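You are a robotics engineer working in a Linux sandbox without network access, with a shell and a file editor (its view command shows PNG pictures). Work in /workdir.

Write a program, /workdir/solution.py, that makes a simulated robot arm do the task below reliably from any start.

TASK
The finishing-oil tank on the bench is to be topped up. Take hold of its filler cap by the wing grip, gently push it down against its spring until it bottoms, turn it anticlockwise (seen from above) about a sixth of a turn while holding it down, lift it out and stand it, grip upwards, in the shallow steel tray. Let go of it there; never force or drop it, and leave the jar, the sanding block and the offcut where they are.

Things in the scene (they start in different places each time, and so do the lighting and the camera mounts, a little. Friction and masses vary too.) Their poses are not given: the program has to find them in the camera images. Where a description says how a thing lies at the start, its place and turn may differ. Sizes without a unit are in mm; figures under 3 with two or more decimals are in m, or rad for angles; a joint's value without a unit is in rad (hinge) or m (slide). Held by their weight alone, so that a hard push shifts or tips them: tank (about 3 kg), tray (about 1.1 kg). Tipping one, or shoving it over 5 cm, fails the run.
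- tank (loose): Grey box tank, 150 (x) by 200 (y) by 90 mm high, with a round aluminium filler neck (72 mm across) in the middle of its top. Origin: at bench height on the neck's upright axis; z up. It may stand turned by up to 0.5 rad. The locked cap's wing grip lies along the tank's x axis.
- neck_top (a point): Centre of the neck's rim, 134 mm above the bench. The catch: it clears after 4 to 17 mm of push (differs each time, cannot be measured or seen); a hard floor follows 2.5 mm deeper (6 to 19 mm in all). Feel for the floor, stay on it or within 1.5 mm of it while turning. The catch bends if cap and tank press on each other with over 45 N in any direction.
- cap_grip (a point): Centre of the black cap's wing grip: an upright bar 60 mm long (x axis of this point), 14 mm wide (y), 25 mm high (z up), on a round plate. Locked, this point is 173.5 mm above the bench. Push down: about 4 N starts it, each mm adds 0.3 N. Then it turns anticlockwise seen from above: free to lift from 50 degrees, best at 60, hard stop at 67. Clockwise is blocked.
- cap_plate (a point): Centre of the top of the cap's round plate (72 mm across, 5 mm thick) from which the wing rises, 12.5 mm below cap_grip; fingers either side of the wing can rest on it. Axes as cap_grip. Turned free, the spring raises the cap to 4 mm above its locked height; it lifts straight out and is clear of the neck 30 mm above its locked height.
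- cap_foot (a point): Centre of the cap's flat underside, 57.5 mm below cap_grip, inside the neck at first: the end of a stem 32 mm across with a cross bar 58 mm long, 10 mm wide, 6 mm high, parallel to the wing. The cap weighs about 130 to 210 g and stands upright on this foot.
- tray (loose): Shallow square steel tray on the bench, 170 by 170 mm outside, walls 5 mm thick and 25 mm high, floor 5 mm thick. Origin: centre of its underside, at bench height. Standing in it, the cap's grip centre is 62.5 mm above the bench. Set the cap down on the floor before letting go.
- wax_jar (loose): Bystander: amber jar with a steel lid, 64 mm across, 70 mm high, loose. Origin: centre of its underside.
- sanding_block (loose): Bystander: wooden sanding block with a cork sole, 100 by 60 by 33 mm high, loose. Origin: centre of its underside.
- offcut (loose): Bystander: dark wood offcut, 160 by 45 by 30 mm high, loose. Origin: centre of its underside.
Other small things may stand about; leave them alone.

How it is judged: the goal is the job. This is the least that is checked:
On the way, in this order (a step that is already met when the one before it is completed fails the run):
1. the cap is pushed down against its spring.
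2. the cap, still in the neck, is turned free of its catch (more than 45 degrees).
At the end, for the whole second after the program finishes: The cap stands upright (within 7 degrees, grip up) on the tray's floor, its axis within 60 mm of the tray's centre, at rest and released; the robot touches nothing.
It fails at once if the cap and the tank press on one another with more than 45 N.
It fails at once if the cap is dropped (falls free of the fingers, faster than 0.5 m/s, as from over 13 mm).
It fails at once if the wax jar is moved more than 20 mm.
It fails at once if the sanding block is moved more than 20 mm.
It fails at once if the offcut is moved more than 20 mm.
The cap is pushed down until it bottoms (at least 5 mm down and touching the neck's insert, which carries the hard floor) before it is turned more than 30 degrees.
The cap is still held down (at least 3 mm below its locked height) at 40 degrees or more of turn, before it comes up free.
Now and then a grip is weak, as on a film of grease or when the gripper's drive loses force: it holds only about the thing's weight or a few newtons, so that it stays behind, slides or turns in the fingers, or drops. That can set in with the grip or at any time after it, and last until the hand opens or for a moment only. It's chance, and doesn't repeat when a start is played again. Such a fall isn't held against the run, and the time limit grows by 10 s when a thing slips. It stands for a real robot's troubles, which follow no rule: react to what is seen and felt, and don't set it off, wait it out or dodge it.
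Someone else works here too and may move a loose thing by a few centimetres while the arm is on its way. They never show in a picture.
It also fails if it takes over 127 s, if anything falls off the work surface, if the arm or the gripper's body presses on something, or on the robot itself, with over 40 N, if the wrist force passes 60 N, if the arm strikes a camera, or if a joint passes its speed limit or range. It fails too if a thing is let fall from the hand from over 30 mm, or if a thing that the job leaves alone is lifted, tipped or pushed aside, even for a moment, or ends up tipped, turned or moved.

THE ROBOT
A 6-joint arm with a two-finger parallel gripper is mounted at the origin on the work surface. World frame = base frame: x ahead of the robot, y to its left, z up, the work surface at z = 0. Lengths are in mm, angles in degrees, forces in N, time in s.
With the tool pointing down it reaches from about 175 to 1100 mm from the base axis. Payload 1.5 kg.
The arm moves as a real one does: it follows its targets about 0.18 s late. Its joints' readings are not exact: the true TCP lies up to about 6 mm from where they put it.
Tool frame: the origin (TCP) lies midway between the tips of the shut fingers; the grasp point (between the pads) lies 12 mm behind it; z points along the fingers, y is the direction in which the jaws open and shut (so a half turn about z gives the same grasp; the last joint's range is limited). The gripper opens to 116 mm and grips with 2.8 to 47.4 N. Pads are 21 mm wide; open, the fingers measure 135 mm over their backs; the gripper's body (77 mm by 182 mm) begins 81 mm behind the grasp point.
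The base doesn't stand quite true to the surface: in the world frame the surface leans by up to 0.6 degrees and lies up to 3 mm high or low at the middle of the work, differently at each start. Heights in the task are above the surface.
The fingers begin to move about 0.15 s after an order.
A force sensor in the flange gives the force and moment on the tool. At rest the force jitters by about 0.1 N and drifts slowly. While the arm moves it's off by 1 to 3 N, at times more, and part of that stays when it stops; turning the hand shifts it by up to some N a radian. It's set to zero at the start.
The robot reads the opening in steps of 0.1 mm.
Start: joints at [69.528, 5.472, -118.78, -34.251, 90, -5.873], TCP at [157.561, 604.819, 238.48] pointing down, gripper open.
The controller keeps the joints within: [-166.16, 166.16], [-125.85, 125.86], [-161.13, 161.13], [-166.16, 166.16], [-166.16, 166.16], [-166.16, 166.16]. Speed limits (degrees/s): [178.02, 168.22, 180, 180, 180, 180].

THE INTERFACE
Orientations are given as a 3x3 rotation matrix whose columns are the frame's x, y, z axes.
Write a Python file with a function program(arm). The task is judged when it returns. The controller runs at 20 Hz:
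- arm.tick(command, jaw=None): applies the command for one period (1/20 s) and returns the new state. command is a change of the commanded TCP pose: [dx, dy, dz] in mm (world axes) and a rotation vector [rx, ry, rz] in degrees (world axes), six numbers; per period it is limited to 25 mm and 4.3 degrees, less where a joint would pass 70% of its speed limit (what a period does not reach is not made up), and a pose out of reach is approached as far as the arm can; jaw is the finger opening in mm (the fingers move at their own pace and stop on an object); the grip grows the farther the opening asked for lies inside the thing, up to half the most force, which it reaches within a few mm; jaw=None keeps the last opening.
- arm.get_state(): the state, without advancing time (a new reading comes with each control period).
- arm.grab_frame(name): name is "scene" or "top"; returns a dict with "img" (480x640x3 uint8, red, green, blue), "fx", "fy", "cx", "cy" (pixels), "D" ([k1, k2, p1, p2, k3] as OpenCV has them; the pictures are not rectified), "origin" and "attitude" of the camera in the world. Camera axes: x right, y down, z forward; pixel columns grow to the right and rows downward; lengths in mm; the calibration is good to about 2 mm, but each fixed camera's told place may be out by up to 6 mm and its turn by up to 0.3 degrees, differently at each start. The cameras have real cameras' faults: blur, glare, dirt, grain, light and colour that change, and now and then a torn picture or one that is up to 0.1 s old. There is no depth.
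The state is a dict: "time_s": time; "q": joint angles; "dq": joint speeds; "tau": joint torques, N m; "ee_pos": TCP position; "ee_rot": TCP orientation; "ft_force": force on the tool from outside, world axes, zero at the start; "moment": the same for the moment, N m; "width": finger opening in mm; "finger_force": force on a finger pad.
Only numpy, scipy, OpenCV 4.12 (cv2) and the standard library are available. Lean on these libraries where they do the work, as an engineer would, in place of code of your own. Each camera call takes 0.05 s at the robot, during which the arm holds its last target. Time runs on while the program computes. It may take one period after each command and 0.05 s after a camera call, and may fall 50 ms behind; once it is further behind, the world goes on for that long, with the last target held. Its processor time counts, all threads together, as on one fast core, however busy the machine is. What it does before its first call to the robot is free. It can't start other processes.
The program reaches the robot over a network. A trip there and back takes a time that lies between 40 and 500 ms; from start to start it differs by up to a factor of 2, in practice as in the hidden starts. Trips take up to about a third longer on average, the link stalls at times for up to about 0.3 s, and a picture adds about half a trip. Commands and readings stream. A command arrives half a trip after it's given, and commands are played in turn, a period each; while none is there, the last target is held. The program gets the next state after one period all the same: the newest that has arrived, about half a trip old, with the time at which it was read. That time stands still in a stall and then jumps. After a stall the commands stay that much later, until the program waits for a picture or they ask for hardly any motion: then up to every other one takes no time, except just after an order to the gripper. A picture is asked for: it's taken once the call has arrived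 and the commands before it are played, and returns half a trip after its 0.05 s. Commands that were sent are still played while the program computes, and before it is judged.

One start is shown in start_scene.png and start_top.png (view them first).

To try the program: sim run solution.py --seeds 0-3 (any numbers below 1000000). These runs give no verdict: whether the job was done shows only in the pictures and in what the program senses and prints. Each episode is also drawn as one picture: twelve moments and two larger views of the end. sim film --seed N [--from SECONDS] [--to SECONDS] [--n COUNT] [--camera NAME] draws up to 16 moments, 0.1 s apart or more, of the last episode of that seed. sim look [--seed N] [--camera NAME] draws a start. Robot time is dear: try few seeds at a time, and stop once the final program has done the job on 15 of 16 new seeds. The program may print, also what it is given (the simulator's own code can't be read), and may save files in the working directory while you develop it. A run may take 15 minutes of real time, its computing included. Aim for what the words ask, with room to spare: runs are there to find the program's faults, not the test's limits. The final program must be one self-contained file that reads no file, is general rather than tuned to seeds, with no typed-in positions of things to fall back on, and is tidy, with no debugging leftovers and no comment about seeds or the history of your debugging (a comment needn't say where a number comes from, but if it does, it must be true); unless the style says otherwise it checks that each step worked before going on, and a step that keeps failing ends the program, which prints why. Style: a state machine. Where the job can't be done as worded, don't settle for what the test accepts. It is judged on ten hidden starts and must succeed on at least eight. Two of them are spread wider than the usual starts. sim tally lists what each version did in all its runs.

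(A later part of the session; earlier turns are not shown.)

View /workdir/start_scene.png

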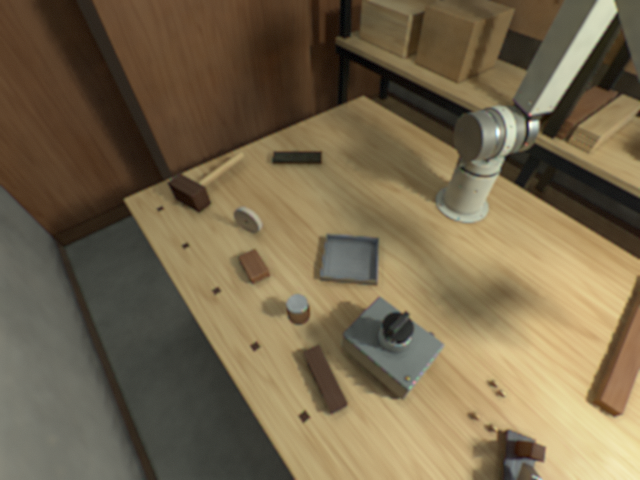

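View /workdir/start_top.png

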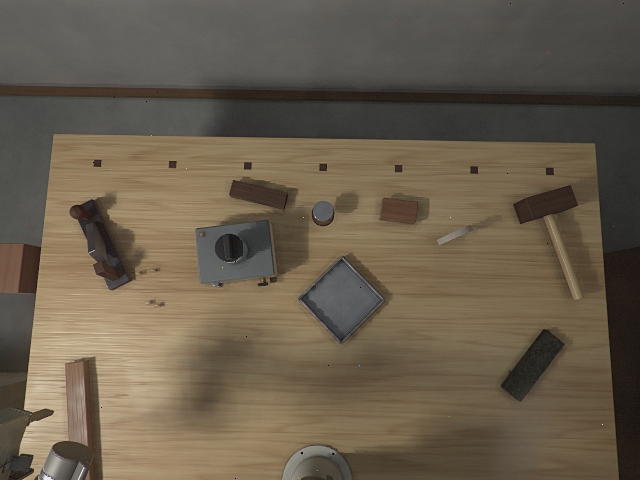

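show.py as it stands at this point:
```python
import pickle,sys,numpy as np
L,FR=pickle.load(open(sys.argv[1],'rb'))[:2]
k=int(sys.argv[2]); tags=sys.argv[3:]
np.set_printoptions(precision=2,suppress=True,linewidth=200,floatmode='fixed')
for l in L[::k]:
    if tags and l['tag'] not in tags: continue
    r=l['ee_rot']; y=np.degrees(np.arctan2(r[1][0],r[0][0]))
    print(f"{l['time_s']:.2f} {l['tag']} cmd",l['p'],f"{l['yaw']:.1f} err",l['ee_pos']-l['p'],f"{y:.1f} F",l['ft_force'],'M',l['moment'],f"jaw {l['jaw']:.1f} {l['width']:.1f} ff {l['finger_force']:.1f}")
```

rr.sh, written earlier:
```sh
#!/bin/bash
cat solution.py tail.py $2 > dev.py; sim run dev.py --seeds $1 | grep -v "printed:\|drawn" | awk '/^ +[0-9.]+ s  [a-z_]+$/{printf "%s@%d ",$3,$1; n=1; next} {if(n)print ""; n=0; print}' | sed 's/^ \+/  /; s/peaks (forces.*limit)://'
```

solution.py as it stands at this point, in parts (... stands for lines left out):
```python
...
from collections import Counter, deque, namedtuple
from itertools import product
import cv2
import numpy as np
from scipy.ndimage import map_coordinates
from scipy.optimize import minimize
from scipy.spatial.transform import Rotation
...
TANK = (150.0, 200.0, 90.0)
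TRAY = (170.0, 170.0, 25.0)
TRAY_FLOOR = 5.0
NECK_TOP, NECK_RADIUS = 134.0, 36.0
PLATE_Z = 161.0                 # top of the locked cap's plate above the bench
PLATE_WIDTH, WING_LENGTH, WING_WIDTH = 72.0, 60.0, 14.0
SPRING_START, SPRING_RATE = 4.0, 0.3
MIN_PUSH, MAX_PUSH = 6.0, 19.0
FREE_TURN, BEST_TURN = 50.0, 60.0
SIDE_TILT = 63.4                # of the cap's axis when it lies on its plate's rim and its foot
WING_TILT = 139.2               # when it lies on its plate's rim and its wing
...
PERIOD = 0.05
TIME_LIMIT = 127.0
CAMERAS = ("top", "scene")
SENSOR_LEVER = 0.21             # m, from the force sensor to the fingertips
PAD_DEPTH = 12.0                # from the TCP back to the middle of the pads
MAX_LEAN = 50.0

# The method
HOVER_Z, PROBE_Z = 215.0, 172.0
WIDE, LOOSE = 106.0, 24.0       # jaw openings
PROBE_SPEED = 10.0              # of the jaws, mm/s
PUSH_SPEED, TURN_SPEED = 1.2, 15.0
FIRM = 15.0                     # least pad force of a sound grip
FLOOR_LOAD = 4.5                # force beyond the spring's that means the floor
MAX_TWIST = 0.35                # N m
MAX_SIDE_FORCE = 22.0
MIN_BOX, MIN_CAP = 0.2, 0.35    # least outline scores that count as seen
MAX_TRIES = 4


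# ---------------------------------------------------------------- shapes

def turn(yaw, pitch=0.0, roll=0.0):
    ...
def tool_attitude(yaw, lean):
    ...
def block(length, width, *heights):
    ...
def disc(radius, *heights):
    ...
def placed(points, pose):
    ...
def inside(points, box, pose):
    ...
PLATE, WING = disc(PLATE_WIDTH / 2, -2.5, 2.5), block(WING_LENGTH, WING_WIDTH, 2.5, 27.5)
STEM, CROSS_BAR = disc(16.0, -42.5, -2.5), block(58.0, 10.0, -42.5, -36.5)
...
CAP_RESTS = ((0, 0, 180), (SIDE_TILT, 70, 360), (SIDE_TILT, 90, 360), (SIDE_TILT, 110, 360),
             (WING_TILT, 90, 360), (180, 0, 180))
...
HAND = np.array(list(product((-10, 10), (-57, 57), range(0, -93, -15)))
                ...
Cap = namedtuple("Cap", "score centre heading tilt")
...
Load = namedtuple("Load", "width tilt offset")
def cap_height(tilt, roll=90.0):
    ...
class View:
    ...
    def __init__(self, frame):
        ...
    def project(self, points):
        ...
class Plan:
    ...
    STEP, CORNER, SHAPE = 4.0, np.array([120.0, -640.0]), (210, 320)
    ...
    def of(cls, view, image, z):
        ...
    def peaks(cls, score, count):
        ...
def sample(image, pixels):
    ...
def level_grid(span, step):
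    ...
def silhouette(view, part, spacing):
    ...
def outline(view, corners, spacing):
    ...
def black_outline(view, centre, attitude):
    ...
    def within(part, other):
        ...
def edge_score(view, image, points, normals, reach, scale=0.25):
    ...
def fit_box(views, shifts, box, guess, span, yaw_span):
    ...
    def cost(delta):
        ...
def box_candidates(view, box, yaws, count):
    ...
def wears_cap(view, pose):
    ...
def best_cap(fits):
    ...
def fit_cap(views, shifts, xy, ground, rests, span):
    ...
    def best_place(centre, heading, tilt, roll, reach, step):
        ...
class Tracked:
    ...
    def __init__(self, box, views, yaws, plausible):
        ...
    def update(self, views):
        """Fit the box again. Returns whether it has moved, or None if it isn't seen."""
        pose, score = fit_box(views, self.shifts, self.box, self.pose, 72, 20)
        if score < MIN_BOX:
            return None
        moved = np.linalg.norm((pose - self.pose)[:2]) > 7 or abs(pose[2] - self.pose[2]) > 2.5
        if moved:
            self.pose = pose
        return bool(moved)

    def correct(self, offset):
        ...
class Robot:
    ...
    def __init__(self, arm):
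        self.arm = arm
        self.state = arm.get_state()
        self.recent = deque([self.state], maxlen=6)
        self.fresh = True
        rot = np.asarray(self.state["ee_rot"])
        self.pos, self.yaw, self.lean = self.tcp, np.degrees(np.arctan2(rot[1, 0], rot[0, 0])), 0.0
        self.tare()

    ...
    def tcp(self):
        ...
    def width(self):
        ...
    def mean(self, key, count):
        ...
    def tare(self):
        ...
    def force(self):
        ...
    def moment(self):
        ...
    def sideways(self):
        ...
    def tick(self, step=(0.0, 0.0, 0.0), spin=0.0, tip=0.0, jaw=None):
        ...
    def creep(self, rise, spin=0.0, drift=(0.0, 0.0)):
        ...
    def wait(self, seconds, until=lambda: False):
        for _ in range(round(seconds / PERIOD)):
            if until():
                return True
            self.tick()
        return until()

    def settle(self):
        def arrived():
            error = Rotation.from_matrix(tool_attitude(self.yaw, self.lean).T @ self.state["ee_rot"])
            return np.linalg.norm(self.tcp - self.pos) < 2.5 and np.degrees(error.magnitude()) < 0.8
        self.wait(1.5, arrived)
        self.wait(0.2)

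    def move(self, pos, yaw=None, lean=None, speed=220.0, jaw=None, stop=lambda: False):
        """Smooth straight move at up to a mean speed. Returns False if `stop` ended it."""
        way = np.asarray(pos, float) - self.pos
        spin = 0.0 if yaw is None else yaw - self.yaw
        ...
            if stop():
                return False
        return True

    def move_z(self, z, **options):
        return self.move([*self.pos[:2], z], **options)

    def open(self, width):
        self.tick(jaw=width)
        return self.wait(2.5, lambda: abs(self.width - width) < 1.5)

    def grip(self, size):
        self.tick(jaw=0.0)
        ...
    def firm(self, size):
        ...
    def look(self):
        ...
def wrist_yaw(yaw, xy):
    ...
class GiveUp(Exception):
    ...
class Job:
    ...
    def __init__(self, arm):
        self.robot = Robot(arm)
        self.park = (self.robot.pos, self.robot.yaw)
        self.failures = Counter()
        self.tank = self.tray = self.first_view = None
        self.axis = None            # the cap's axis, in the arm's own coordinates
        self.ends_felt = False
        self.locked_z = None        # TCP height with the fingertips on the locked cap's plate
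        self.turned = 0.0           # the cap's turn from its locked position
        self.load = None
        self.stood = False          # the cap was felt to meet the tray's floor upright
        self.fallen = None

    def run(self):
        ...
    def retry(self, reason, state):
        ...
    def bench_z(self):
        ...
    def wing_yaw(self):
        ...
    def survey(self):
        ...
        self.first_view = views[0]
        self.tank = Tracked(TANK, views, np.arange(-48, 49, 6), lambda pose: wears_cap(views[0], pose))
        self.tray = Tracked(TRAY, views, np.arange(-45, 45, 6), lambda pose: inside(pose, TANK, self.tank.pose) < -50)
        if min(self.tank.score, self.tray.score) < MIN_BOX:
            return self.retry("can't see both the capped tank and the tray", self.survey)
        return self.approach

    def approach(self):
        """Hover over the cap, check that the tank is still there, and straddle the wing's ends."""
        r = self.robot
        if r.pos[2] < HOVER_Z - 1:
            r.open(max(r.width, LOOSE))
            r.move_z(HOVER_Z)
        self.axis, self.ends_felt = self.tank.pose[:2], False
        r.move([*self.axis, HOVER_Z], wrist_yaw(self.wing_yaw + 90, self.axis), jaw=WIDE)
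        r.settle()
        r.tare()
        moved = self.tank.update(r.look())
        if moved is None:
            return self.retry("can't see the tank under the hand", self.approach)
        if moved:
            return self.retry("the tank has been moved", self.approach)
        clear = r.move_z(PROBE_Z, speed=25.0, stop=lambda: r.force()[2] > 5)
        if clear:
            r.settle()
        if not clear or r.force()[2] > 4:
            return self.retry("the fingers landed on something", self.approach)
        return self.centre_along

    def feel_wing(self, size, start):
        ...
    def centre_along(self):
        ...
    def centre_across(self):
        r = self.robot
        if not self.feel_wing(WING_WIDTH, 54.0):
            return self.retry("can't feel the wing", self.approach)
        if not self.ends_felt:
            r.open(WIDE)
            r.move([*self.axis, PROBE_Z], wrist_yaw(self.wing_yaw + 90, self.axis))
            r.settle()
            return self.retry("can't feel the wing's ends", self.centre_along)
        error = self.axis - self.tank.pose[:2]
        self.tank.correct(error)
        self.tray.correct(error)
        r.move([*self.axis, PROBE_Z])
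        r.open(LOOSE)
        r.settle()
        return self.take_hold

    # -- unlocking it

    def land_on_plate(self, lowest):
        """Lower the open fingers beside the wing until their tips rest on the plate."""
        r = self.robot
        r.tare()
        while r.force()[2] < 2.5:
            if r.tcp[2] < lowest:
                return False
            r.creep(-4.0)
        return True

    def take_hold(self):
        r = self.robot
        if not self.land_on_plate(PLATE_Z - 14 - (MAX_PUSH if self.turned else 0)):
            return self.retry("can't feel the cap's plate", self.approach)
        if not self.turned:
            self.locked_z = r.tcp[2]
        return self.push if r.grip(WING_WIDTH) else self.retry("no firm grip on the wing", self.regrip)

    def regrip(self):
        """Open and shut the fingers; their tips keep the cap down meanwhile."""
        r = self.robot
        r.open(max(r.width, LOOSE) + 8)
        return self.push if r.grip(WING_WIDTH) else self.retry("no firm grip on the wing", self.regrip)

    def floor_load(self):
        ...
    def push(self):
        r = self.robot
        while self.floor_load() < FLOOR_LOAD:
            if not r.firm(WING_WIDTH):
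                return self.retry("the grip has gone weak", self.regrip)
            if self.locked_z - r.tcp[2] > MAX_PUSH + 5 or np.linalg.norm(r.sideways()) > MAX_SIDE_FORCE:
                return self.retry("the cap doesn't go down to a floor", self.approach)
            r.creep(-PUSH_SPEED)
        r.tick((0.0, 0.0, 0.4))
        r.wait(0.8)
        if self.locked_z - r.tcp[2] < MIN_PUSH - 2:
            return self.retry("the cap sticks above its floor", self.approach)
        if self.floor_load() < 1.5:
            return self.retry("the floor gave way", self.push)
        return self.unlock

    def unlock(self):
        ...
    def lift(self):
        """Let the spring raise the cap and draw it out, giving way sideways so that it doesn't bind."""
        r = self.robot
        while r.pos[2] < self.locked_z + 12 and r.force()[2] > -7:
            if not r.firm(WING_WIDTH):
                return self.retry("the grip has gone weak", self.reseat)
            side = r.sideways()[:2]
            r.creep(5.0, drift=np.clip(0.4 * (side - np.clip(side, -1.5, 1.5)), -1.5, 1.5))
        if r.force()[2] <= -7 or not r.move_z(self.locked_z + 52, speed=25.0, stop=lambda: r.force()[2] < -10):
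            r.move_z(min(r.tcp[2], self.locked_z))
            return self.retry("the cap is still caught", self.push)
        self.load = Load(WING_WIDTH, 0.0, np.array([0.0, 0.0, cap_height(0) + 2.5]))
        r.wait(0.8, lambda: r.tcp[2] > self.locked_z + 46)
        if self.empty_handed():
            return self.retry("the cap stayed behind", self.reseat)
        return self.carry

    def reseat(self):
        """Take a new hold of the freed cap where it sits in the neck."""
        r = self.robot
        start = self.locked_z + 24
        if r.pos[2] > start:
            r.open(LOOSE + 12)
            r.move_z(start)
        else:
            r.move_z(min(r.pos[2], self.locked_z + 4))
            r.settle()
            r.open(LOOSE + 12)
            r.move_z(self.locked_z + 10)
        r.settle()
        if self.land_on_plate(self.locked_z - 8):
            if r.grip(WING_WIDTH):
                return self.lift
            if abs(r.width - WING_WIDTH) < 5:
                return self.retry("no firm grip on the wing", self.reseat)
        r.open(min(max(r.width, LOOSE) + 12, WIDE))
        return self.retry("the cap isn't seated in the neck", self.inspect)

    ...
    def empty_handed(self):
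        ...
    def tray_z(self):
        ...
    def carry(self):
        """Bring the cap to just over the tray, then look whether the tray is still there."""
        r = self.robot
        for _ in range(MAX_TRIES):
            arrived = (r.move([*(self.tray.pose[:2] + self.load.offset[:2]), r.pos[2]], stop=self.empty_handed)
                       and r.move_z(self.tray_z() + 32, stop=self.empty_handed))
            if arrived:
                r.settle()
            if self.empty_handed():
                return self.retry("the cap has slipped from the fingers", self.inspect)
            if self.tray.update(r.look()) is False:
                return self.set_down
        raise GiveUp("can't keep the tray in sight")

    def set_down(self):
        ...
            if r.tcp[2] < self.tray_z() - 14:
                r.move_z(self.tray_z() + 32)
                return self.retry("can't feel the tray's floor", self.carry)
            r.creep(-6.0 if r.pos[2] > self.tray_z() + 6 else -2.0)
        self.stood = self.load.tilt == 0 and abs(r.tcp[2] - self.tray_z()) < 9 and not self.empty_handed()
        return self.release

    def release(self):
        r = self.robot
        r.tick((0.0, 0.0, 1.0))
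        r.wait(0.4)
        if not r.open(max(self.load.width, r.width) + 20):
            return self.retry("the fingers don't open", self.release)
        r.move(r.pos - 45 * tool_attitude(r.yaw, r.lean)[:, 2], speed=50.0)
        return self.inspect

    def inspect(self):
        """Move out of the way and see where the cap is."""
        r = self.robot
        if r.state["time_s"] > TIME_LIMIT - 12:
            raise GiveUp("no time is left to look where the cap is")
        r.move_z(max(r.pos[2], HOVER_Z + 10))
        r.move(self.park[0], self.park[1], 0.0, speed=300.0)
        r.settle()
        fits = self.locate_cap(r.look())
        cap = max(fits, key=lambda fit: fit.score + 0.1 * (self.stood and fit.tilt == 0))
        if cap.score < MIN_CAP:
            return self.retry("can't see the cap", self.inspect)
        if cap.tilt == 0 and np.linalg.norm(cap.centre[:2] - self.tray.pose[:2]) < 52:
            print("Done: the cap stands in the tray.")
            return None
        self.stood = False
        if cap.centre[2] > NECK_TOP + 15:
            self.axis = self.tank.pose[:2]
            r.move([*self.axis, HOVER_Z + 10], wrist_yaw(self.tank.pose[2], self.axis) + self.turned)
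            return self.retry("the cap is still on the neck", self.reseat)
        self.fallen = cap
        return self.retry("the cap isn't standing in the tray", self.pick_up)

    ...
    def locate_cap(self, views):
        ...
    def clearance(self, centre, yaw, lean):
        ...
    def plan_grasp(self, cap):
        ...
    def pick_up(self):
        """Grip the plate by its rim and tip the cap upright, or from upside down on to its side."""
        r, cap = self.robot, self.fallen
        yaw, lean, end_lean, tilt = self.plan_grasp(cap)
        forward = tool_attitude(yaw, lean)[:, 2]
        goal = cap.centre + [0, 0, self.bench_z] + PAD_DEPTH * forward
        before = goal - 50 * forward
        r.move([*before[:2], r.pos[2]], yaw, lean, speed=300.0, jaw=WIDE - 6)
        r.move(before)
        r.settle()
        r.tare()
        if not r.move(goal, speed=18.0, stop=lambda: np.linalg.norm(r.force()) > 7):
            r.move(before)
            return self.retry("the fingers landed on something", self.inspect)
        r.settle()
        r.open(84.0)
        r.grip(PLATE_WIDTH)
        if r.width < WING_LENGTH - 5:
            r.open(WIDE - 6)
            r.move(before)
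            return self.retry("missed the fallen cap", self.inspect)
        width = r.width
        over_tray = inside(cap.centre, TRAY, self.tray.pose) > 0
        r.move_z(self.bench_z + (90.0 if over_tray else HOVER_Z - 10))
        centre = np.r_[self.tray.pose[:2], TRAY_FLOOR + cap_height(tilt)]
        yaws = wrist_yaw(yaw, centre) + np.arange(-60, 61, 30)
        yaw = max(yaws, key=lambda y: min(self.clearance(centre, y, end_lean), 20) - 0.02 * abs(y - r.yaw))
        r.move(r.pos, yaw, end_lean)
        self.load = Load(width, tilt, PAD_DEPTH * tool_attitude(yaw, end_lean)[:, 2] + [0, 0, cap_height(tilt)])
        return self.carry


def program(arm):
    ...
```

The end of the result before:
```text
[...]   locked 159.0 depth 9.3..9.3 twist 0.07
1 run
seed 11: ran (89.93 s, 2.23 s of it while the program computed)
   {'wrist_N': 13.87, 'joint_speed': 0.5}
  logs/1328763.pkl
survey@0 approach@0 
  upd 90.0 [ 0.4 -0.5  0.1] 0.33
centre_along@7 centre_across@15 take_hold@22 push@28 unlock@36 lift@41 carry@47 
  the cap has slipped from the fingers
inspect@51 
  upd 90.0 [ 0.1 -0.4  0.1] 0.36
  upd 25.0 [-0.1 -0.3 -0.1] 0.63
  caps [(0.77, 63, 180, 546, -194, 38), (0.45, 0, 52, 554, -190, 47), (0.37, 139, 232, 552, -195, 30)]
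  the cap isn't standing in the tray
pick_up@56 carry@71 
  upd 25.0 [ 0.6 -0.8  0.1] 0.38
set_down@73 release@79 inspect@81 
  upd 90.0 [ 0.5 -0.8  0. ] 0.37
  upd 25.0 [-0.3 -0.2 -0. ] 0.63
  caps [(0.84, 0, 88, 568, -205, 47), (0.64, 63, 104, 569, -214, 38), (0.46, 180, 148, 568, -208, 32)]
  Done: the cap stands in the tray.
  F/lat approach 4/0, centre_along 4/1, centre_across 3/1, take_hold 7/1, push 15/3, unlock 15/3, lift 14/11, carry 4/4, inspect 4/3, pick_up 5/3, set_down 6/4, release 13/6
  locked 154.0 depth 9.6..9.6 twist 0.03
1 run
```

```bash
cd /workdir; sim film --seed 12 --from 49 --to 56 --n 12 --camera scene; python3 show.py logs/3056165.pkl 4 lift | tail -14 | cut -c1-170;  python3 show.py logs/3056165.pkl 10 pick_up | head -36 | cut -c1-170; ls -t pics | head -4
```

```text
picture: /workdir/pics/part_0_12.png
49.08 lift cmd [ 424.14 -128.51  166.01] 41.5 err [-0.79  1.95 -2.80] 41.6 F [-0.81  1.05 -1.53] M [-0.06 -0.04  0.02] jaw 0.0 13.9 ff 24.5
49.29 lift cmd [ 424.14 -128.51  167.01] 41.5 err [-0.53  1.06 -2.31] 41.5 F [-0.99  1.49 -1.29] M [-0.05 -0.03  0.01] jaw 0.0 13.9 ff 24.5
49.42 lift cmd [ 424.14 -128.51  168.01] 41.5 err [-0.19  0.82 -2.19] 41.5 F [-0.93  1.95 -1.45] M [-0.02  0.08  0.01] jaw 0.0 13.9 ff 24.4
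49.68 lift cmd [ 424.14 -128.51  168.51] 41.5 err [-0.14  0.75 -1.30] 41.5 F [-2.24  2.33 -1.77] M [0.09 0.22 0.02] jaw 0.0 13.9 ff 24.4
49.89 lift cmd [ 424.14 -128.51  169.51] 41.5 err [-0.14  0.66 -1.52] 41.5 F [-2.30  2.11 -2.46] M [0.16 0.32 0.02] jaw 0.0 13.9 ff 24.4
50.08 lift cmd [ 424.13 -128.51  170.51] 41.5 err [-0.09  0.61 -1.76] 41.5 F [-2.88  2.58 -2.79] M [0.19 0.38 0.03] jaw 0.0 13.9 ff 24.4
50.28 lift cmd [ 424.12 -128.51  171.40] 41.5 err [-0.01  0.56 -1.62] 41.5 F [-2.87  2.61 -2.97] M [0.23 0.46 0.02] jaw 15.0 13.9 ff 24.5
50.49 lift cmd [ 424.12 -128.51  174.38] 41.5 err [ 0.31  0.34 -3.22] 41.5 F [-0.59  0.95 -2.40] M [-0.08 -0.06  0.02] jaw 15.0 13.9 ff 23.9
50.68 lift cmd [ 424.12 -128.51  179.90] 41.5 err [ 1.35 -0.13 -6.74] 41.5 F [-1.22  0.83 -0.43] M [ 0.01 -0.05  0.04] jaw 15.0 15.0 ff 0.1
50.89 lift cmd [ 424.12 -128.51  187.11] 41.5 err [  0.11   0.43 -12.98] 41.5 F [-1.64  1.20  0.48] M [ 0.01 -0.04  0.05] jaw 15.0 15.0 ff 0.1
51.09 lift cmd [ 424.12 -128.51  194.91] 41.5 err [  0.29   0.34 -15.75] 41.5 F [-1.42  0.25 -0.41] M [-0.00 -0.04  0.04] jaw 15.0 15.0 ff 0.1
51.30 lift cmd [ 424.12 -128.51  202.12] 41.5 err [  0.22   0.38 -15.93] 41.5 F [-1.19  0.36  0.41] M [ 0.01 -0.01  0.02] jaw 15.0 15.0 ff 0.1
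51.48 lift cmd [ 424.12 -128.51  207.63] 41.5 err [  0.22   0.38 -14.74] 41.5 F [-1.24  1.13 -0.55] M [-0.03 -0.01  0.01] jaw 0.0 15.0 ff 0.1
51.67 lift cmd [ 424.12 -128.51  210.62] 41.5 err [  0.33   0.33 -10.13] 41.5 F [-1.16  0.70 -0.02] M [-0.05 -0.04  0.03] jaw 0.0 15.0 ff 0.0
69.73 pick_up cmd [157.73 586.36 237.68] 70.4 err [-0.18 18.61  0.90] 75.4 F [ 0.07 -0.08 -0.74] M [-0.00 -0.03  0.02] jaw 100.0 48.0 ff 0.0
70.28 pick_up cmd [159.06 517.36 237.68] 51.4 err [-2.86 66.04  0.80] 69.4 F [-1.13  0.24  0.05] M [-0.03 -0.04  0.01] jaw 100.0 99.6 ff 0.0
70.60 pick_up cmd [161.11 410.69 237.68] 21.9 err [ -3.44 134.88   1.34] 58.8 F [-2.36  0.17 -0.55] M [-0.08 -0.06  0.02] jaw 100.0 100.0 ff 0.0
71.28 pick_up cmd [163.46 288.73 237.68] -11.8 err [ -2.40 134.78   2.71] 24.6 F [-1.62  1.64 -0.61] M [-0.09  0.10  0.00] jaw 100.0 100.0 ff 0.0
71.79 pick_up cmd [165.61 177.03 237.68] -42.7 err [ -2.38 123.02   2.24] -9.4 F [-2.49  1.82  0.76] M [-0.09  0.22  0.01] jaw 100.0 100.0 ff 0.0
72.28 pick_up cmd [167.11  99.03 237.68] -64.3 err [-1.00 90.42  2.07] -40.1 F [ 0.57  2.33 -0.65] M [0.03 0.26 0.03] jaw 100.0 100.0 ff 0.0
72.73 pick_up cmd [167.65  71.08 237.68] -72.0 err [ 0.23 42.36  0.44] -61.0 F [0.14 3.13 0.48] M [0.17 0.24 0.02] jaw 100.0 100.0 ff 0.0
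73.26 pick_up cmd [167.65  71.08 194.16] -72.0 err [-0.26  1.54 41.83] -71.6 F [0.73 1.40 0.16] M [0.28 0.16 0.01] jaw 100.0 100.0 ff 0.0
73.78 pick_up cmd [167.65  71.08 107.13] -72.0 err [ 0.47  0.99 95.41] -72.3 F [1.38 0.70 0.95] M [ 0.35  0.17 -0.03] jaw 100.0 100.0 ff 0.0
74.29 pick_up cmd [167.65  71.08  63.62] -72.0 err [ 3.29 32.86 94.08] -72.6 F [1.91 0.44 1.22] M [0.33 0.14 0.01] jaw 100.0 100.0 ff 0.0
74.78 pick_up cmd [167.65  71.08  63.62] -72.0 err [ 6.33 52.31 62.15] -72.3 F [ 0.23  1.49 -0.01] M [0.33 0.11 0.03] jaw 100.0 100.0 ff 0.0
75.28 pick_up cmd [167.65  71.08  63.62] -72.0 err [ 5.59 54.40 60.49] -72.0 F [1.00 0.36 0.40] M [ 0.34  0.12 -0.00] jaw 100.0 100.0 ff 0.0
75.78 pick_up cmd [167.65  71.08  63.62] -72.0 err [ 5.45 54.35 60.26] -71.9 F [0.72 0.92 0.32] M [0.33 0.11 0.01] jaw 100.0 100.0 ff 0.0
76.22 pick_up cmd [167.88  70.38  62.42] -72.0 err [ 5.21 55.06 61.45] -71.9 F [0.65 0.89 0.16] M [0.33 0.12 0.01] jaw 100.0 100.0 ff 0.0
76.78 pick_up cmd [169.18  66.38  55.61] -72.0 err [ 4.03 59.19 68.05] -72.0 F [0.79 0.99 0.20] M [0.32 0.15 0.00] jaw 100.0 100.0 ff 0.0
77.28 pick_up cmd [171.25  59.98  44.73] -72.0 err [ 3.24 66.80 76.00] -71.8 F [ 1.04  1.31 -0.20] M [0.32 0.12 0.02] jaw 100.0 100.0 ff 0.0
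77.78 pick_up cmd [173.47  53.16  33.12] -72.0 err [ 5.51 73.45 82.02] -71.9 F [0.86 0.61 0.52] M [0.34 0.12 0.01] jaw 100.0 100.0 ff 0.0
78.26 pick_up cmd [175.15  48.01  24.34] -72.0 err [ 8.29 79.20 83.85] -71.9 F [0.81 0.82 0.20] M [0.34 0.13 0.00] jaw 100.0 100.0 ff 0.0
78.73 pick_up cmd [175.77  46.09  21.08] -72.0 err [11.51 81.44 80.83] -71.9 F [-0.16  0.64 -0.60] M [0.34 0.09 0.03] jaw 100.0 100.0 ff 0.0
79.28 pick_up cmd [175.77  46.09  21.08] -72.0 err [13.79 81.55 76.97] -71.9 F [ 0.77  1.17 -1.18] M [0.32 0.14 0.02] jaw 100.0 100.0 ff 0.0
79.78 pick_up cmd [175.77  46.09  21.08] -72.0 err [13.97 81.62 76.84] -71.9 F [ 0.32  0.93 -0.79] M [0.31 0.13 0.02] jaw 100.0 100.0 ff 0.0
80.25 pick_up cmd [175.77  46.09  21.08] -72.0 err [13.54 81.17 76.42] -71.9 F [ 0.32  1.22 -0.77] M [0.30 0.13 0.04] jaw 100.0 100.0 ff 0.0
80.78 pick_up cmd [175.77  46.09  21.08] -72.0 err [13.39 81.01 76.19] -71.8 F [ 0.65  1.35 -0.61] M [0.30 0.12 0.04] jaw 84.0 100.0 ff 0.0
81.23 pick_up cmd [175.77  46.09  21.08] -72.0 err [13.38 81.00 76.18] -71.8 F [ 0.48  1.46 -0.95] M [0.29 0.12 0.03] jaw 0.0 84.0 ff 0.0
81.79 pick_up cmd [175.77  46.09  21.08] -72.0 err [13.37 80.99 76.16] -71.8 F [ 0.55  1.48 -0.52] M [0.30 0.13 0.03] jaw 0.0 48.2 ff 0.0
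82.26 pick_up cmd [175.77  46.09  21.08] -72.0 err [13.38 81.00 76.17] -71.8 F [ 0.55  1.21 -0.82] M [0.30 0.13 0.03] jaw 0.0 0.5 ff 0.0
82.78 pick_up cmd [175.77  46.09  21.08] -72.0 err [13.38 81.00 76.17] -71.8 F [ 0.54  1.35 -0.48] M [0.31 0.12 0.03] jaw 0.0 0.5 ff 0.0
83.28 pick_up cmd [175.77  46.09  21.08] -72.0 err [13.37 80.99 76.16] -71.8 F [ 0.35  1.29 -0.61] M [0.31 0.13 0.03] jaw 0.0 0.5 ff 0.0
83.74 pick_up cmd [175.77  46.09  21.08] -72.0 err [13.38 81.00 76.18] -71.8 F [ 0.71  1.26 -0.64] M [0.31 0.13 0.03] jaw 100.0 0.5 ff 0.0
84.22 pick_up cmd [175.77  46.09  21.08] -72.0 err [13.38 81.00 76.17] -71.8 F [ 0.45  1.31 -0.73] M [0.31 0.12 0.03] jaw 100.0 45.0 ff 0.0
84.78 pick_up cmd [175.46  47.04  22.70] -72.0 err [13.69 80.05 74.56] -71.8 F [ 0.26  1.13 -0.74] M [0.31 0.13 0.03] jaw 100.0 99.8 ff 0.0
85.28 pick_up cmd [168.84  67.42  57.39] -72.0 err [16.64 57.63 40.94] -71.7 F [-0.08  1.36  0.07] M [0.33 0.11 0.02] jaw 100.0 100.0 ff 0.0
93.84 pick_up cmd [157.52 597.28 237.68] 73.4 err [13.27 88.46 76.26] 75.5 F [-1.60 -0.32  0.03] M [-0.00 -0.02  0.04] jaw 100.0 100.0 ff 0.0
94.33 pick_up cmd [158.57 542.86 237.68] 58.4 err [ 11.70 129.58  76.22] 71.4 F [-1.89  0.17 -0.07] M [-0.05 -0.02  0.02] jaw 100.0 100.0 ff 0.0
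94.83 pick_up cmd [160.44 445.42 237.68] 31.5 err [ 11.48 164.92  76.84] 54.3 F [-1.33  1.65 -0.77] M [-0.07  0.04  0.01] jaw 100.0 100.0 ff 0.0
95.33 pick_up cmd [162.75 325.41 237.68] -1.7 err [ 11.70 192.87  78.28] 28.4 F [-2.38  2.46  0.08] M [-0.13  0.09  0.01] jaw 100.0 100.0 ff 0.0
part_0_12.png
film_36_11.png
film_35_12.png
film_34_13.png
Exception ignored on flushing sys.stdout:
BrokenPipeError: [Errno 32] Broken pipe
```

View /workdir/pics/part_0_12.png

View /workdir/pics/film_36_11.png

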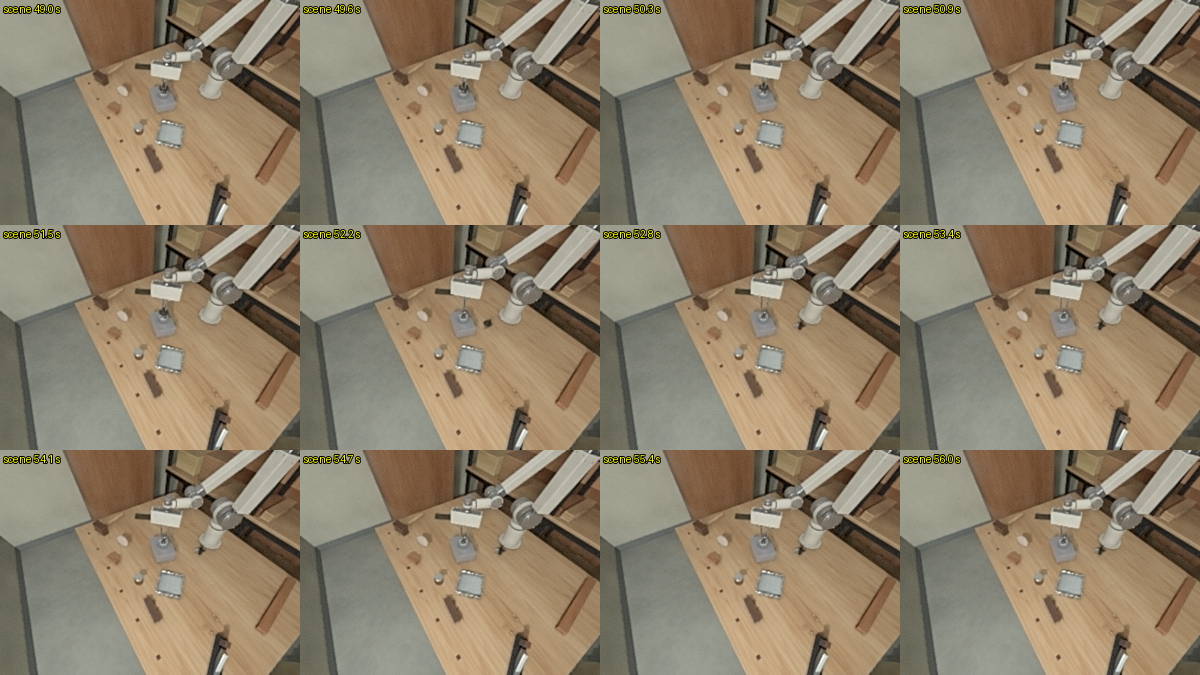

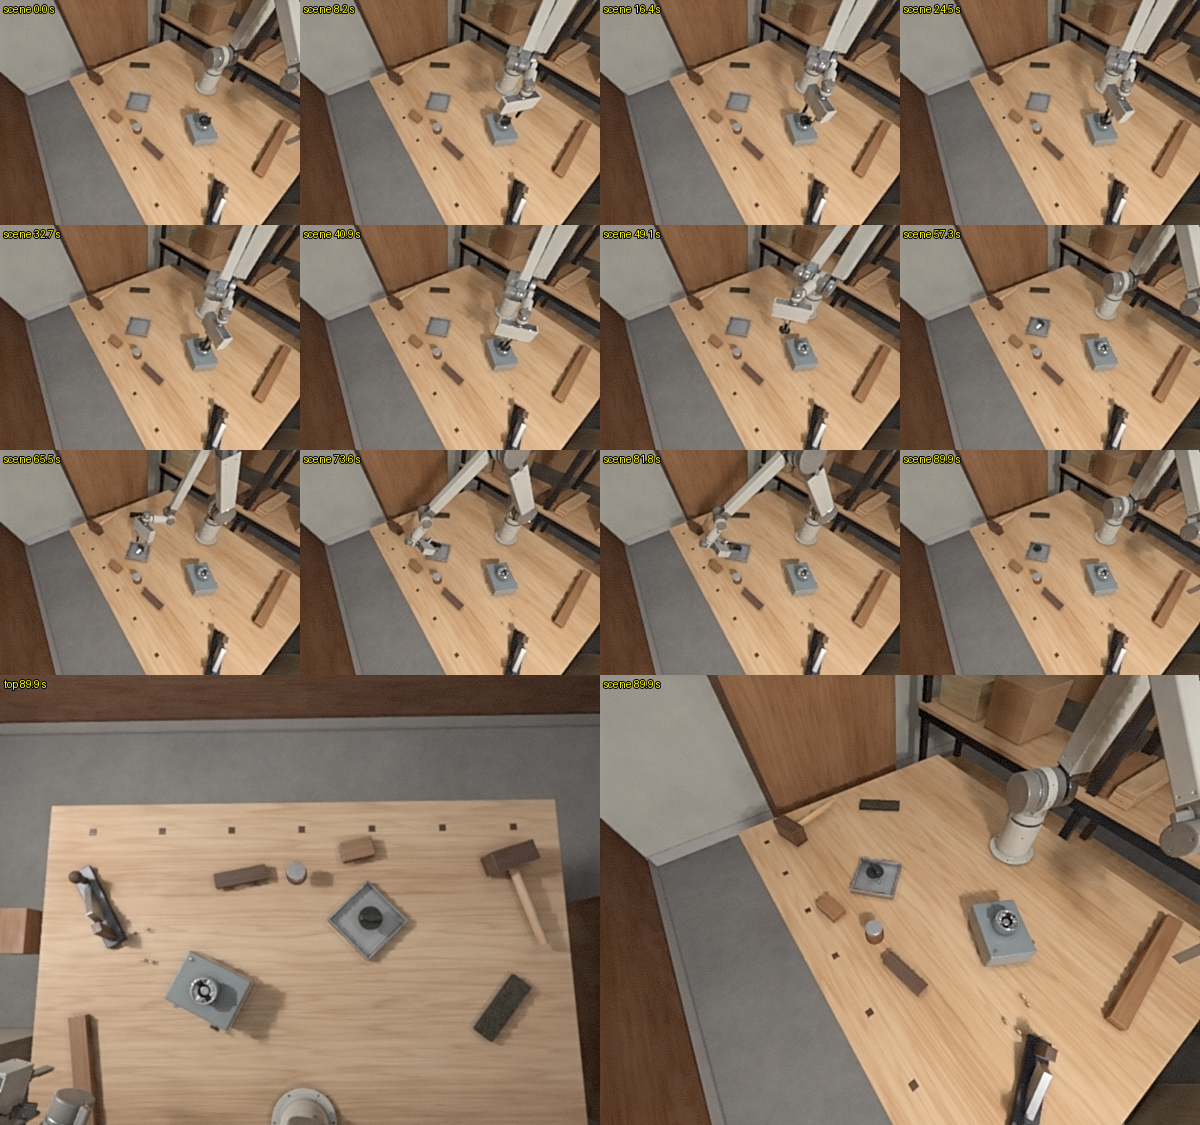

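```bash
cd /workdir; sim film --seed 12 --from 50.7 --to 52.2 --n 16 --camera scene; f=$(ls -t pics/* | head -1); python3 - $f <<'E'
import cv2,sys,numpy as np,pickle
im=cv2.imread(sys.argv[1]); print(im.shape); h,w=225,300
t=[cv2.resize(im[r*h+60:r*h+125,c*w+135:c*w+200],None,fx=5,fy=5,interpolation=cv2.INTER_CUBIC) for r in range(im.shape[0]//h) for c in range(4)]
cv2.imwrite('z.png',np.vstack([np.hstack(t[i:i+4]) for i in range(0,len(t),4)]))
from solution import *
o=[]
for n in ('14203599','14827666','998809'):
    L,FR=pickle.load(open(f'logs/{n}.pkl','rb')); f=FR[-2]
    u,v=View(f[2]).project(np.r_[f[5][0][0][:2],130]).astype(int)
    o.append(cv2.resize(cv2.getRectSubPix(f[2]['img'],(44,44),(int(u),int(v)))[...,::-1],None,fx=11,fy=11,interpolation=cv2.INTER_CUBIC))
cv2.imwrite('m.png',np.hstack(o))
E
```

View /workdir/z.png

View /workdir/m.png

```text
picture: /workdir/pics/part_1_12.png
(900, 1200, 3)
```

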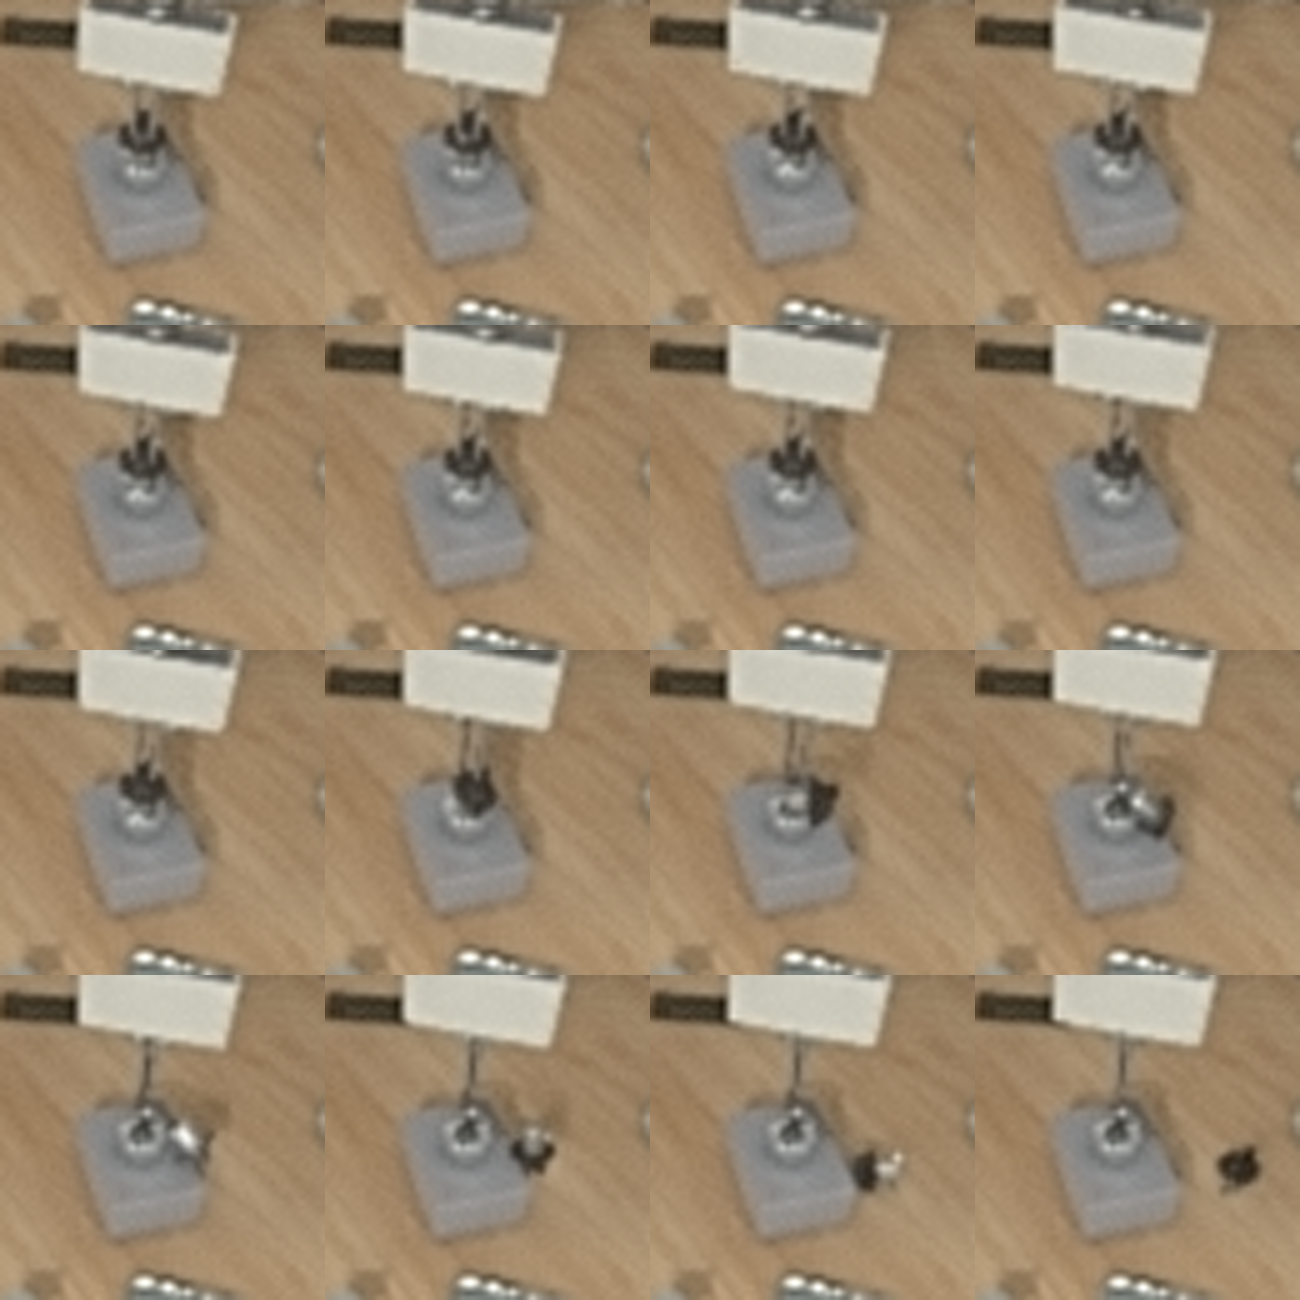

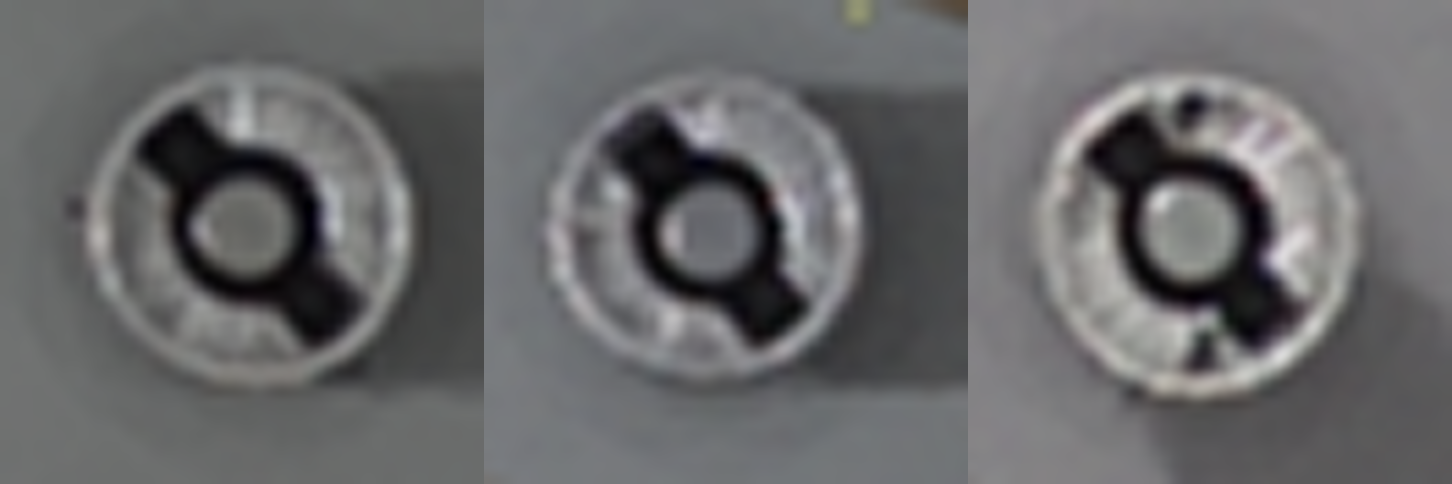

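```bash
cd /workdir; python3 - <<'E'
exec(open('ed.py').read())
rep('PUSH_SPEED, TURN_SPEED = 1.2, 15.0','PUSH_SPEED, TURN_SPEED = 1.0, 15.0')
rep('FLOOR_LOAD = 4.5 ','FLOOR_LOAD = 3.5 ')
rep('MAX_SIDE_FORCE = 22.0','MAX_SIDE_FORCE, MAX_PULL = 22.0, 10.0')
rep('''        rot = np.asarray(self.state["ee_rot"])
        self.pos, self.yaw, self.lean = self.tcp, np.degrees(np.arctan2(rot[1, 0], rot[0, 0])), 0.0
        self.tare()
''','''        self.adopt_reading()
        self.tare()

    def adopt_reading(self):
        rot = np.asarray(self.state["ee_rot"])
        self.pos = self.tcp
        self.yaw = np.degrees(np.arctan2(rot[0, 1], -rot[1, 1]))
        self.lean = np.degrees(np.arcsin(-rot[2, 0]))
''')
rep('''    def settle(self):
        def arrived():''','''    def settle(self):
        """Wait for the arm to arrive. If it has fallen well short, go on from where it is and return False."""
        def arrived():''')
rep('''        self.wait(1.5, arrived)
        self.wait(0.2)
''','''        self.wait(1.5, arrived)
        self.wait(0.2)
        if self.wait(1.5, lambda: np.linalg.norm(self.tcp - self.pos) < 10):
            return True
        self.adopt_reading()
        return False
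''')
rep('''    def open(self, width):''','''    def touch_down(self, speed, force, lowest):
        """Sink at speed(z) until a lasting upward force is felt. Returns the height at which it began, or None."""
        self.tare()
        while self.tcp[2] > lowest:
            self.creep(-speed(self.pos[2]))
            if self.force()[2] > force:
                z = self.tcp[2]
                self.wait(0.35)
                if self.force()[2] > force:
                    return z
        return None

    def open(self, width):''')
i=s.index('    def land_on_plate'); j=s.index('    def regrip')
s=s[:i]+'''    def land_on_plate(self, lowest):
        """Lower the open fingers beside the wing until their tips rest on the plate."""
        return self.robot.touch_down(lambda z: 4.0, 2.5, lowest)

    def take_hold(self):
        z = self.land_on_plate(PLATE_Z - 14 - (MAX_PUSH if self.turned else 0))
        if z is None:
            return self.retry("can't feel the cap's plate", self.start_over)
        if not self.turned:
            self.locked_z = z
        return self.push if self.robot.grip(WING_WIDTH) else self.retry("no firm grip on the wing", self.regrip)

'''+s[j:]
rep('''    def approach(self):
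        """Hover over the cap, check that the tank is still there, and straddle the wing's ends."""
        r = self.robot
        if r.pos[2] < HOVER_Z - 1:
            r.open(max(r.width, LOOSE))
            r.move_z(HOVER_Z)
''','''    def go_to_park(self):
        r = self.robot
        r.move_z(max(r.pos[2], HOVER_Z + 10))
        r.move(*self.park, speed=300.0)
        r.settle()

    def start_over(self):
        self.robot.open(max(self.robot.width, LOOSE))
        self.go_to_park()
        return self.survey

    def approach(self):
        """Hover over the cap, check that the tank is still there, and straddle the wing's ends."""
        r = self.robot
''')
rep('self.park = (self.robot.pos, self.robot.yaw)','self.park = (self.robot.pos, self.robot.yaw, 0.0)')
rep('''        r.move([*self.axis, HOVER_Z], wrist_yaw(self.wing_yaw + 90, self.axis), jaw=WIDE)
        r.settle()
        r.tare()
        moved = self.tank.update(r.look())
        if moved is None:
            return self.retry("can't see the tank under the hand", self.approach)
        if moved:
''','''        r.move([*self.axis, HOVER_Z], wrist_yaw(self.wing_yaw + 90, self.axis), 0.0, jaw=WIDE)
        if not r.settle():
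            return self.retry("can't reach the tank", self.approach)
        r.tare()
        if self.tank.update(r.look()):
''')
rep('''"the fingers landed on something", self.approach''','''"the fingers landed on something", self.start_over''')
rep('''"can't feel the wing", self.approach''','''"can't feel the wing", self.start_over''')
rep('''to a floor", self.approach''','''to a floor", self.start_over''')
rep('''its floor", self.approach''','''its floor", self.start_over''')
rep('''        """Fit the box again. Returns whether it has moved, or None if it isn't seen."""
        pose, score = fit_box(views, self.shifts, self.box, self.pose, 72, 20)
        if score < MIN_BOX:
            return None
        moved = np.linalg.norm((pose - self.pose)[:2]) > 7 or abs(pose[2] - self.pose[2]) > 2.5
        if moved:
            self.pose = pose
        return bool(moved)
''','''        """Fit the box again. Returns whether it is seen to have moved."""
        pose, score = fit_box(views, self.shifts, self.box, self.pose, 72, 20)
        change = pose - self.pose
        moved = score > MIN_BOX and (np.linalg.norm(change[:2]) > 7 or abs(change[2]) > 2.5)
        if moved:
            self.pose = pose
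        return moved
''')
rep('r.tick((0.0, 0.0, 0.4))','r.tick((0.0, 0.0, 0.5))')
rep('if self.floor_load() < 1.5:','if self.floor_load() < 2.0:')
rep('''        while r.pos[2] < self.locked_z + 12 and r.force()[2] > -7:
            if not r.firm(WING_WIDTH):
''','''
        def caught():
            return -r.force()[2] > MAX_PULL

        while r.pos[2] < self.locked_z + 13 and not caught():
            still_guided = r.pos[2] < self.locked_z + 8
            if still_guided and not r.firm(WING_WIDTH):
''')
rep('if r.force()[2] <= -7 or not r.move_z(self.locked_z + 52, speed=25.0, stop=lambda: r.force()[2] < -10):','if caught() or not r.move_z(self.locked_z + 52, speed=25.0, stop=caught):')
rep('if self.land_on_plate(self.locked_z - 8):','if self.land_on_plate(self.locked_z - 4) is not None:')
i=s.index('        for _ in range(MAX_TRIES):\n            arrived'); j=s.index('    def release')
s=s[:i]+'''        if (r.move([*(self.tray.pose[:2] + self.load.offset[:2]), r.pos[2]], stop=self.empty_handed)
                and r.move_z(self.tray_z() + 32, stop=self.empty_handed) and not r.settle()):
            return self.retry("can't reach the tray", self.carry)
        if self.empty_handed():
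            return self.retry("the cap has slipped from the fingers", self.inspect)
        if self.tray.update(r.look()):
            return self.retry("the tray has been moved", self.carry)
        return self.set_down

    def set_down(self):
        r, floor = self.robot, self.tray_z()
        z = r.touch_down(lambda z: 6.0 if z > floor + 6 else 2.0, 3.0, floor - 14)
        if self.empty_handed():
            return self.retry("the cap has slipped from the fingers", self.inspect)
        if z is None:
            r.move_z(floor + 32)
            return self.retry("can't feel the tray's floor", self.carry)
        self.stood = self.load.tilt == 0 and abs(z - floor) < 9
        return self.release

'''+s[j:]
rep('''        r.tick((0.0, 0.0, 1.0))
        r.wait(0.4)
''','''        r.tick((0.0, 0.0, 1.0))
        r.wait(0.2)
''')
rep('''        r.move_z(max(r.pos[2], HOVER_Z + 10))
        r.move(self.park[0], self.park[1], 0.0, speed=300.0)
        r.settle()
''','''        self.go_to_park()
''')
rep('''        r.move(before)
        r.settle()
''','''        r.move(before)
        if not r.settle():
            raise GiveUp("the fallen cap lies out of reach")
''')
save()
E
cat > inj1.py <<'E'
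def INJECT(s,tag,c,jaw):
    m=s.mem; j=s.job
    if tag=='lift' and j.robot.pos[2]>j.locked_z+6.5 and 'l' not in m: m['l']=1; jaw=14.6; m['f']=j.robot.firm; j.robot.firm=lambda w:True
    if m.get('l')==1 and j.robot.pos[2]>j.locked_z+42: m['l']=2; jaw=0.0; j.robot.firm=m['f']
    if tag=='lift' and m.get('l')==2 and j.locked_z+4<j.robot.pos[2]<j.locked_z+7: m['l']=3; jaw=13.9
    return c,jaw
E
cat > inj2.py <<'E'
def INJECT(s,tag,c,jaw):
    m=s.mem; j=s.job
    if tag=='carry' and 'd' not in m and np.linalg.norm(j.robot.pos[:2]-j.tank.pose[:2])>130: m['d']=0; jaw=15.0
    elif 'd' in m:
        m['d']+=1
        if m['d']==10: jaw=0.0
    return c,jaw
E
./rr.sh 14 inj1.py; ./rr.sh 15-17 inj2.py
```

```text
seed 14: ran (112.17 s, 2.34 s of it while the program computed)
   {'wrist_N': 19.97, 'joint_speed': 0.38}
  logs/1024265.pkl
survey@0 approach@0 
  upd 90.0 [-0.4 -0.7 -0.5] 0.52
centre_along@9 centre_across@16 take_hold@23 push@28 unlock@44 lift@49 carry@57 
  the cap has slipped from the fingers
inspect@57 
  upd 90.0 [-0.3 -0.1 -0.1] 0.62
  upd 25.0 [-0.1  0.  -0.1] 0.69
  caps [(0.81, 0, 76, 621, -106, 162), (0.69, 0, 16, 624, -109, 132), (0.57, 63, 156, 636, -116, 123)]
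  the cap is still on the neck
reseat@67 lift@76 
  the grip has gone weak
reseat@77 lift@83 carry@88 
  upd 25.0 [-0.4 -0.1 -0.1] 0.43
set_down@92 release@102 inspect@104 
  upd 90.0 [0.2 0.1 0.1] 0.63
  upd 25.0 [-0.2 -0.  -0. ] 0.68
  caps [(0.85, 0, 116, 597, 258, 47), (0.64, 63, -4, 596, 260, 38), (0.48, 139, 40, 596, 260, 30)]
  Done: the cap stands in the tray.
  F/lat approach 5/0, centre_along 3/2, centre_across 1/1, take_hold 8/5, push 20/11, unlock 20/11, lift 11/9, carry 3/0, inspect 4/0, reseat 5/4, set_down 7/2, release 9/2
  locked 158.9 depth 15.4..15.5 twist 0.07
1 run
seed 15: ran (111.69 s, 2.46 s of it while the program computed)
   {'wrist_N': 15.64, 'joint_speed': 0.41}
  logs/14289338.pkl
survey@0 approach@0 
  upd 90.0 [ 3.6  6.  -0.2] 0.37
  the tank has been moved
approach@4 
  upd 90.0 [-0.   0.4  0.3] 0.34
centre_along@10 centre_across@18 take_hold@22 push@28 unlock@48 lift@54 carry@62 
  the cap has slipped from the fingers
inspect@64 
  upd 90.0 [-3.7 -6.5  0.1] 0.52
  upd 25.0 [-0.  -0.1  0.1] 0.68
  caps [(0.57, 63, 248, 522, 14, 33), (0.49, 0, 132, 523, 17, 42), (0.34, 139, 272, 525, 25, 25)]
  the cap isn't standing in the tray
pick_up@68 carry@85 
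  upd 25.0 [-0.2  0.2 -0. ] 0.5
set_down@89 release@101 inspect@103 
  upd 90.0 [0.2 0.4 0.1] 0.56
  upd 25.0 [ 0.1 -0.1  0.1] 0.67
  caps [(0.71, 139, 316, 417, -279, 30), (0.68, 0, 172, 417, -276, 47), (0.68, 63, 132, 421, -281, 38)]
  Done: the cap stands in the tray.
  F/lat approach 3/0, centre_along 3/1, centre_across 4/1, take_hold 6/1, push 17/4, unlock 17/4, lift 13/6, carry 5/3, inspect 6/2, pick_up 5/3, set_down 5/3, release 6/2
  locked 157.2 depth 18.1..18.2 twist 0.12
seed 16: ran (67.3 s, 1.43 s of it while the program computed)
   {'wrist_N': 16.79, 'joint_speed': 0.39}; upsets: ['tray was moved 20 mm at 59.2 s']
  logs/3136774.pkl
survey@0 approach@0 
  upd 90.0 [-0.1 -0.  -0.2] 0.48
centre_along@9 centre_across@18 take_hold@25 push@30 unlock@45 lift@49 carry@57 
  the cap has slipped from the fingers
inspect@59 
  upd 90.0 [ 0.3 -0.   0.1] 0.6
  upd 25.0 [19.3 -4.   0.1] 0.67
  caps [(0.75, 63, 296, 543, -56, 33), (0.47, 139, 300, 538, -42, 25), (0.46, 0, 144, 540, -49, 42)]
  the cap isn't standing in the tray
pick_up@63 
  Giving up: the fallen cap lies too close to the tank or the tray's wall to be gripped
  F/lat approach 7/1, centre_along 6/2, centre_across 5/2, take_hold 6/2, push 18/7, unlock 16/6, lift 13/8, carry 4/1, inspect 3/0
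  locked 162.0 depth 14.9..15.0 twist 0.14
seed 17: ran (123.23 s, 2.81 s of it while the program computed)
   {'wrist_N': 16.03, 'joint_speed': 0.39}
  logs/3489342.pkl
survey@0 approach@0 
  upd 90.0 [-0.1  0.7 -0.2] 0.43
centre_along@8 centre_across@16 take_hold@22 push@27 unlock@47 lift@53 carry@62 
  the cap has slipped from the fingers
inspect@64 
  upd 90.0 [ 0.  -0.2 -0.2] 0.59
  upd 25.0 [-0. -0.  0.] 0.64
  caps [(0.49, 63, 84, 494, 114, 33), (0.36, 0, 124, 498, 107, 42), (0.28, 139, 304, 479, 107, 25)]
  the cap isn't standing in the tray
pick_up@68 
  missed the fallen cap
inspect@82 
  upd 90.0 [-0.  -0.3 -0.2] 0.59
  upd 25.0 [-0.  -0.1  0. ] 0.64
  caps [(0.44, 63, 276, 499, 122, 33), (0.37, 0, 128, 499, 109, 42), (0.31, 139, 288, 483, 100, 25)]
  the cap isn't standing in the tray
pick_up@87 
  missed the fallen cap
inspect@102 
  upd 90.0 [-0.  -0.2 -0.2] 0.59
  upd 25.0 [ 0. -0.  0.] 0.64
  caps [(0.43, 63, 264, 500, 123, 33), (0.35, 0, 28, 505, 109, 42), (0.3, 139, 300, 485, 102, 25)]
  the cap isn't standing in the tray
pick_up@107 
  missed the fallen cap
inspect@121 
  Giving up: no time is left to look where the cap is
  F/lat approach 3/0, centre_along 3/2, centre_across 3/1, take_hold 6/2, push 17/5, unlock 17/5, lift 15/6, carry 3/0, inspect 4/1, pick_up 3/2
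  locked 161.3 depth 18.8..18.8 twist 0.12
3 run
```

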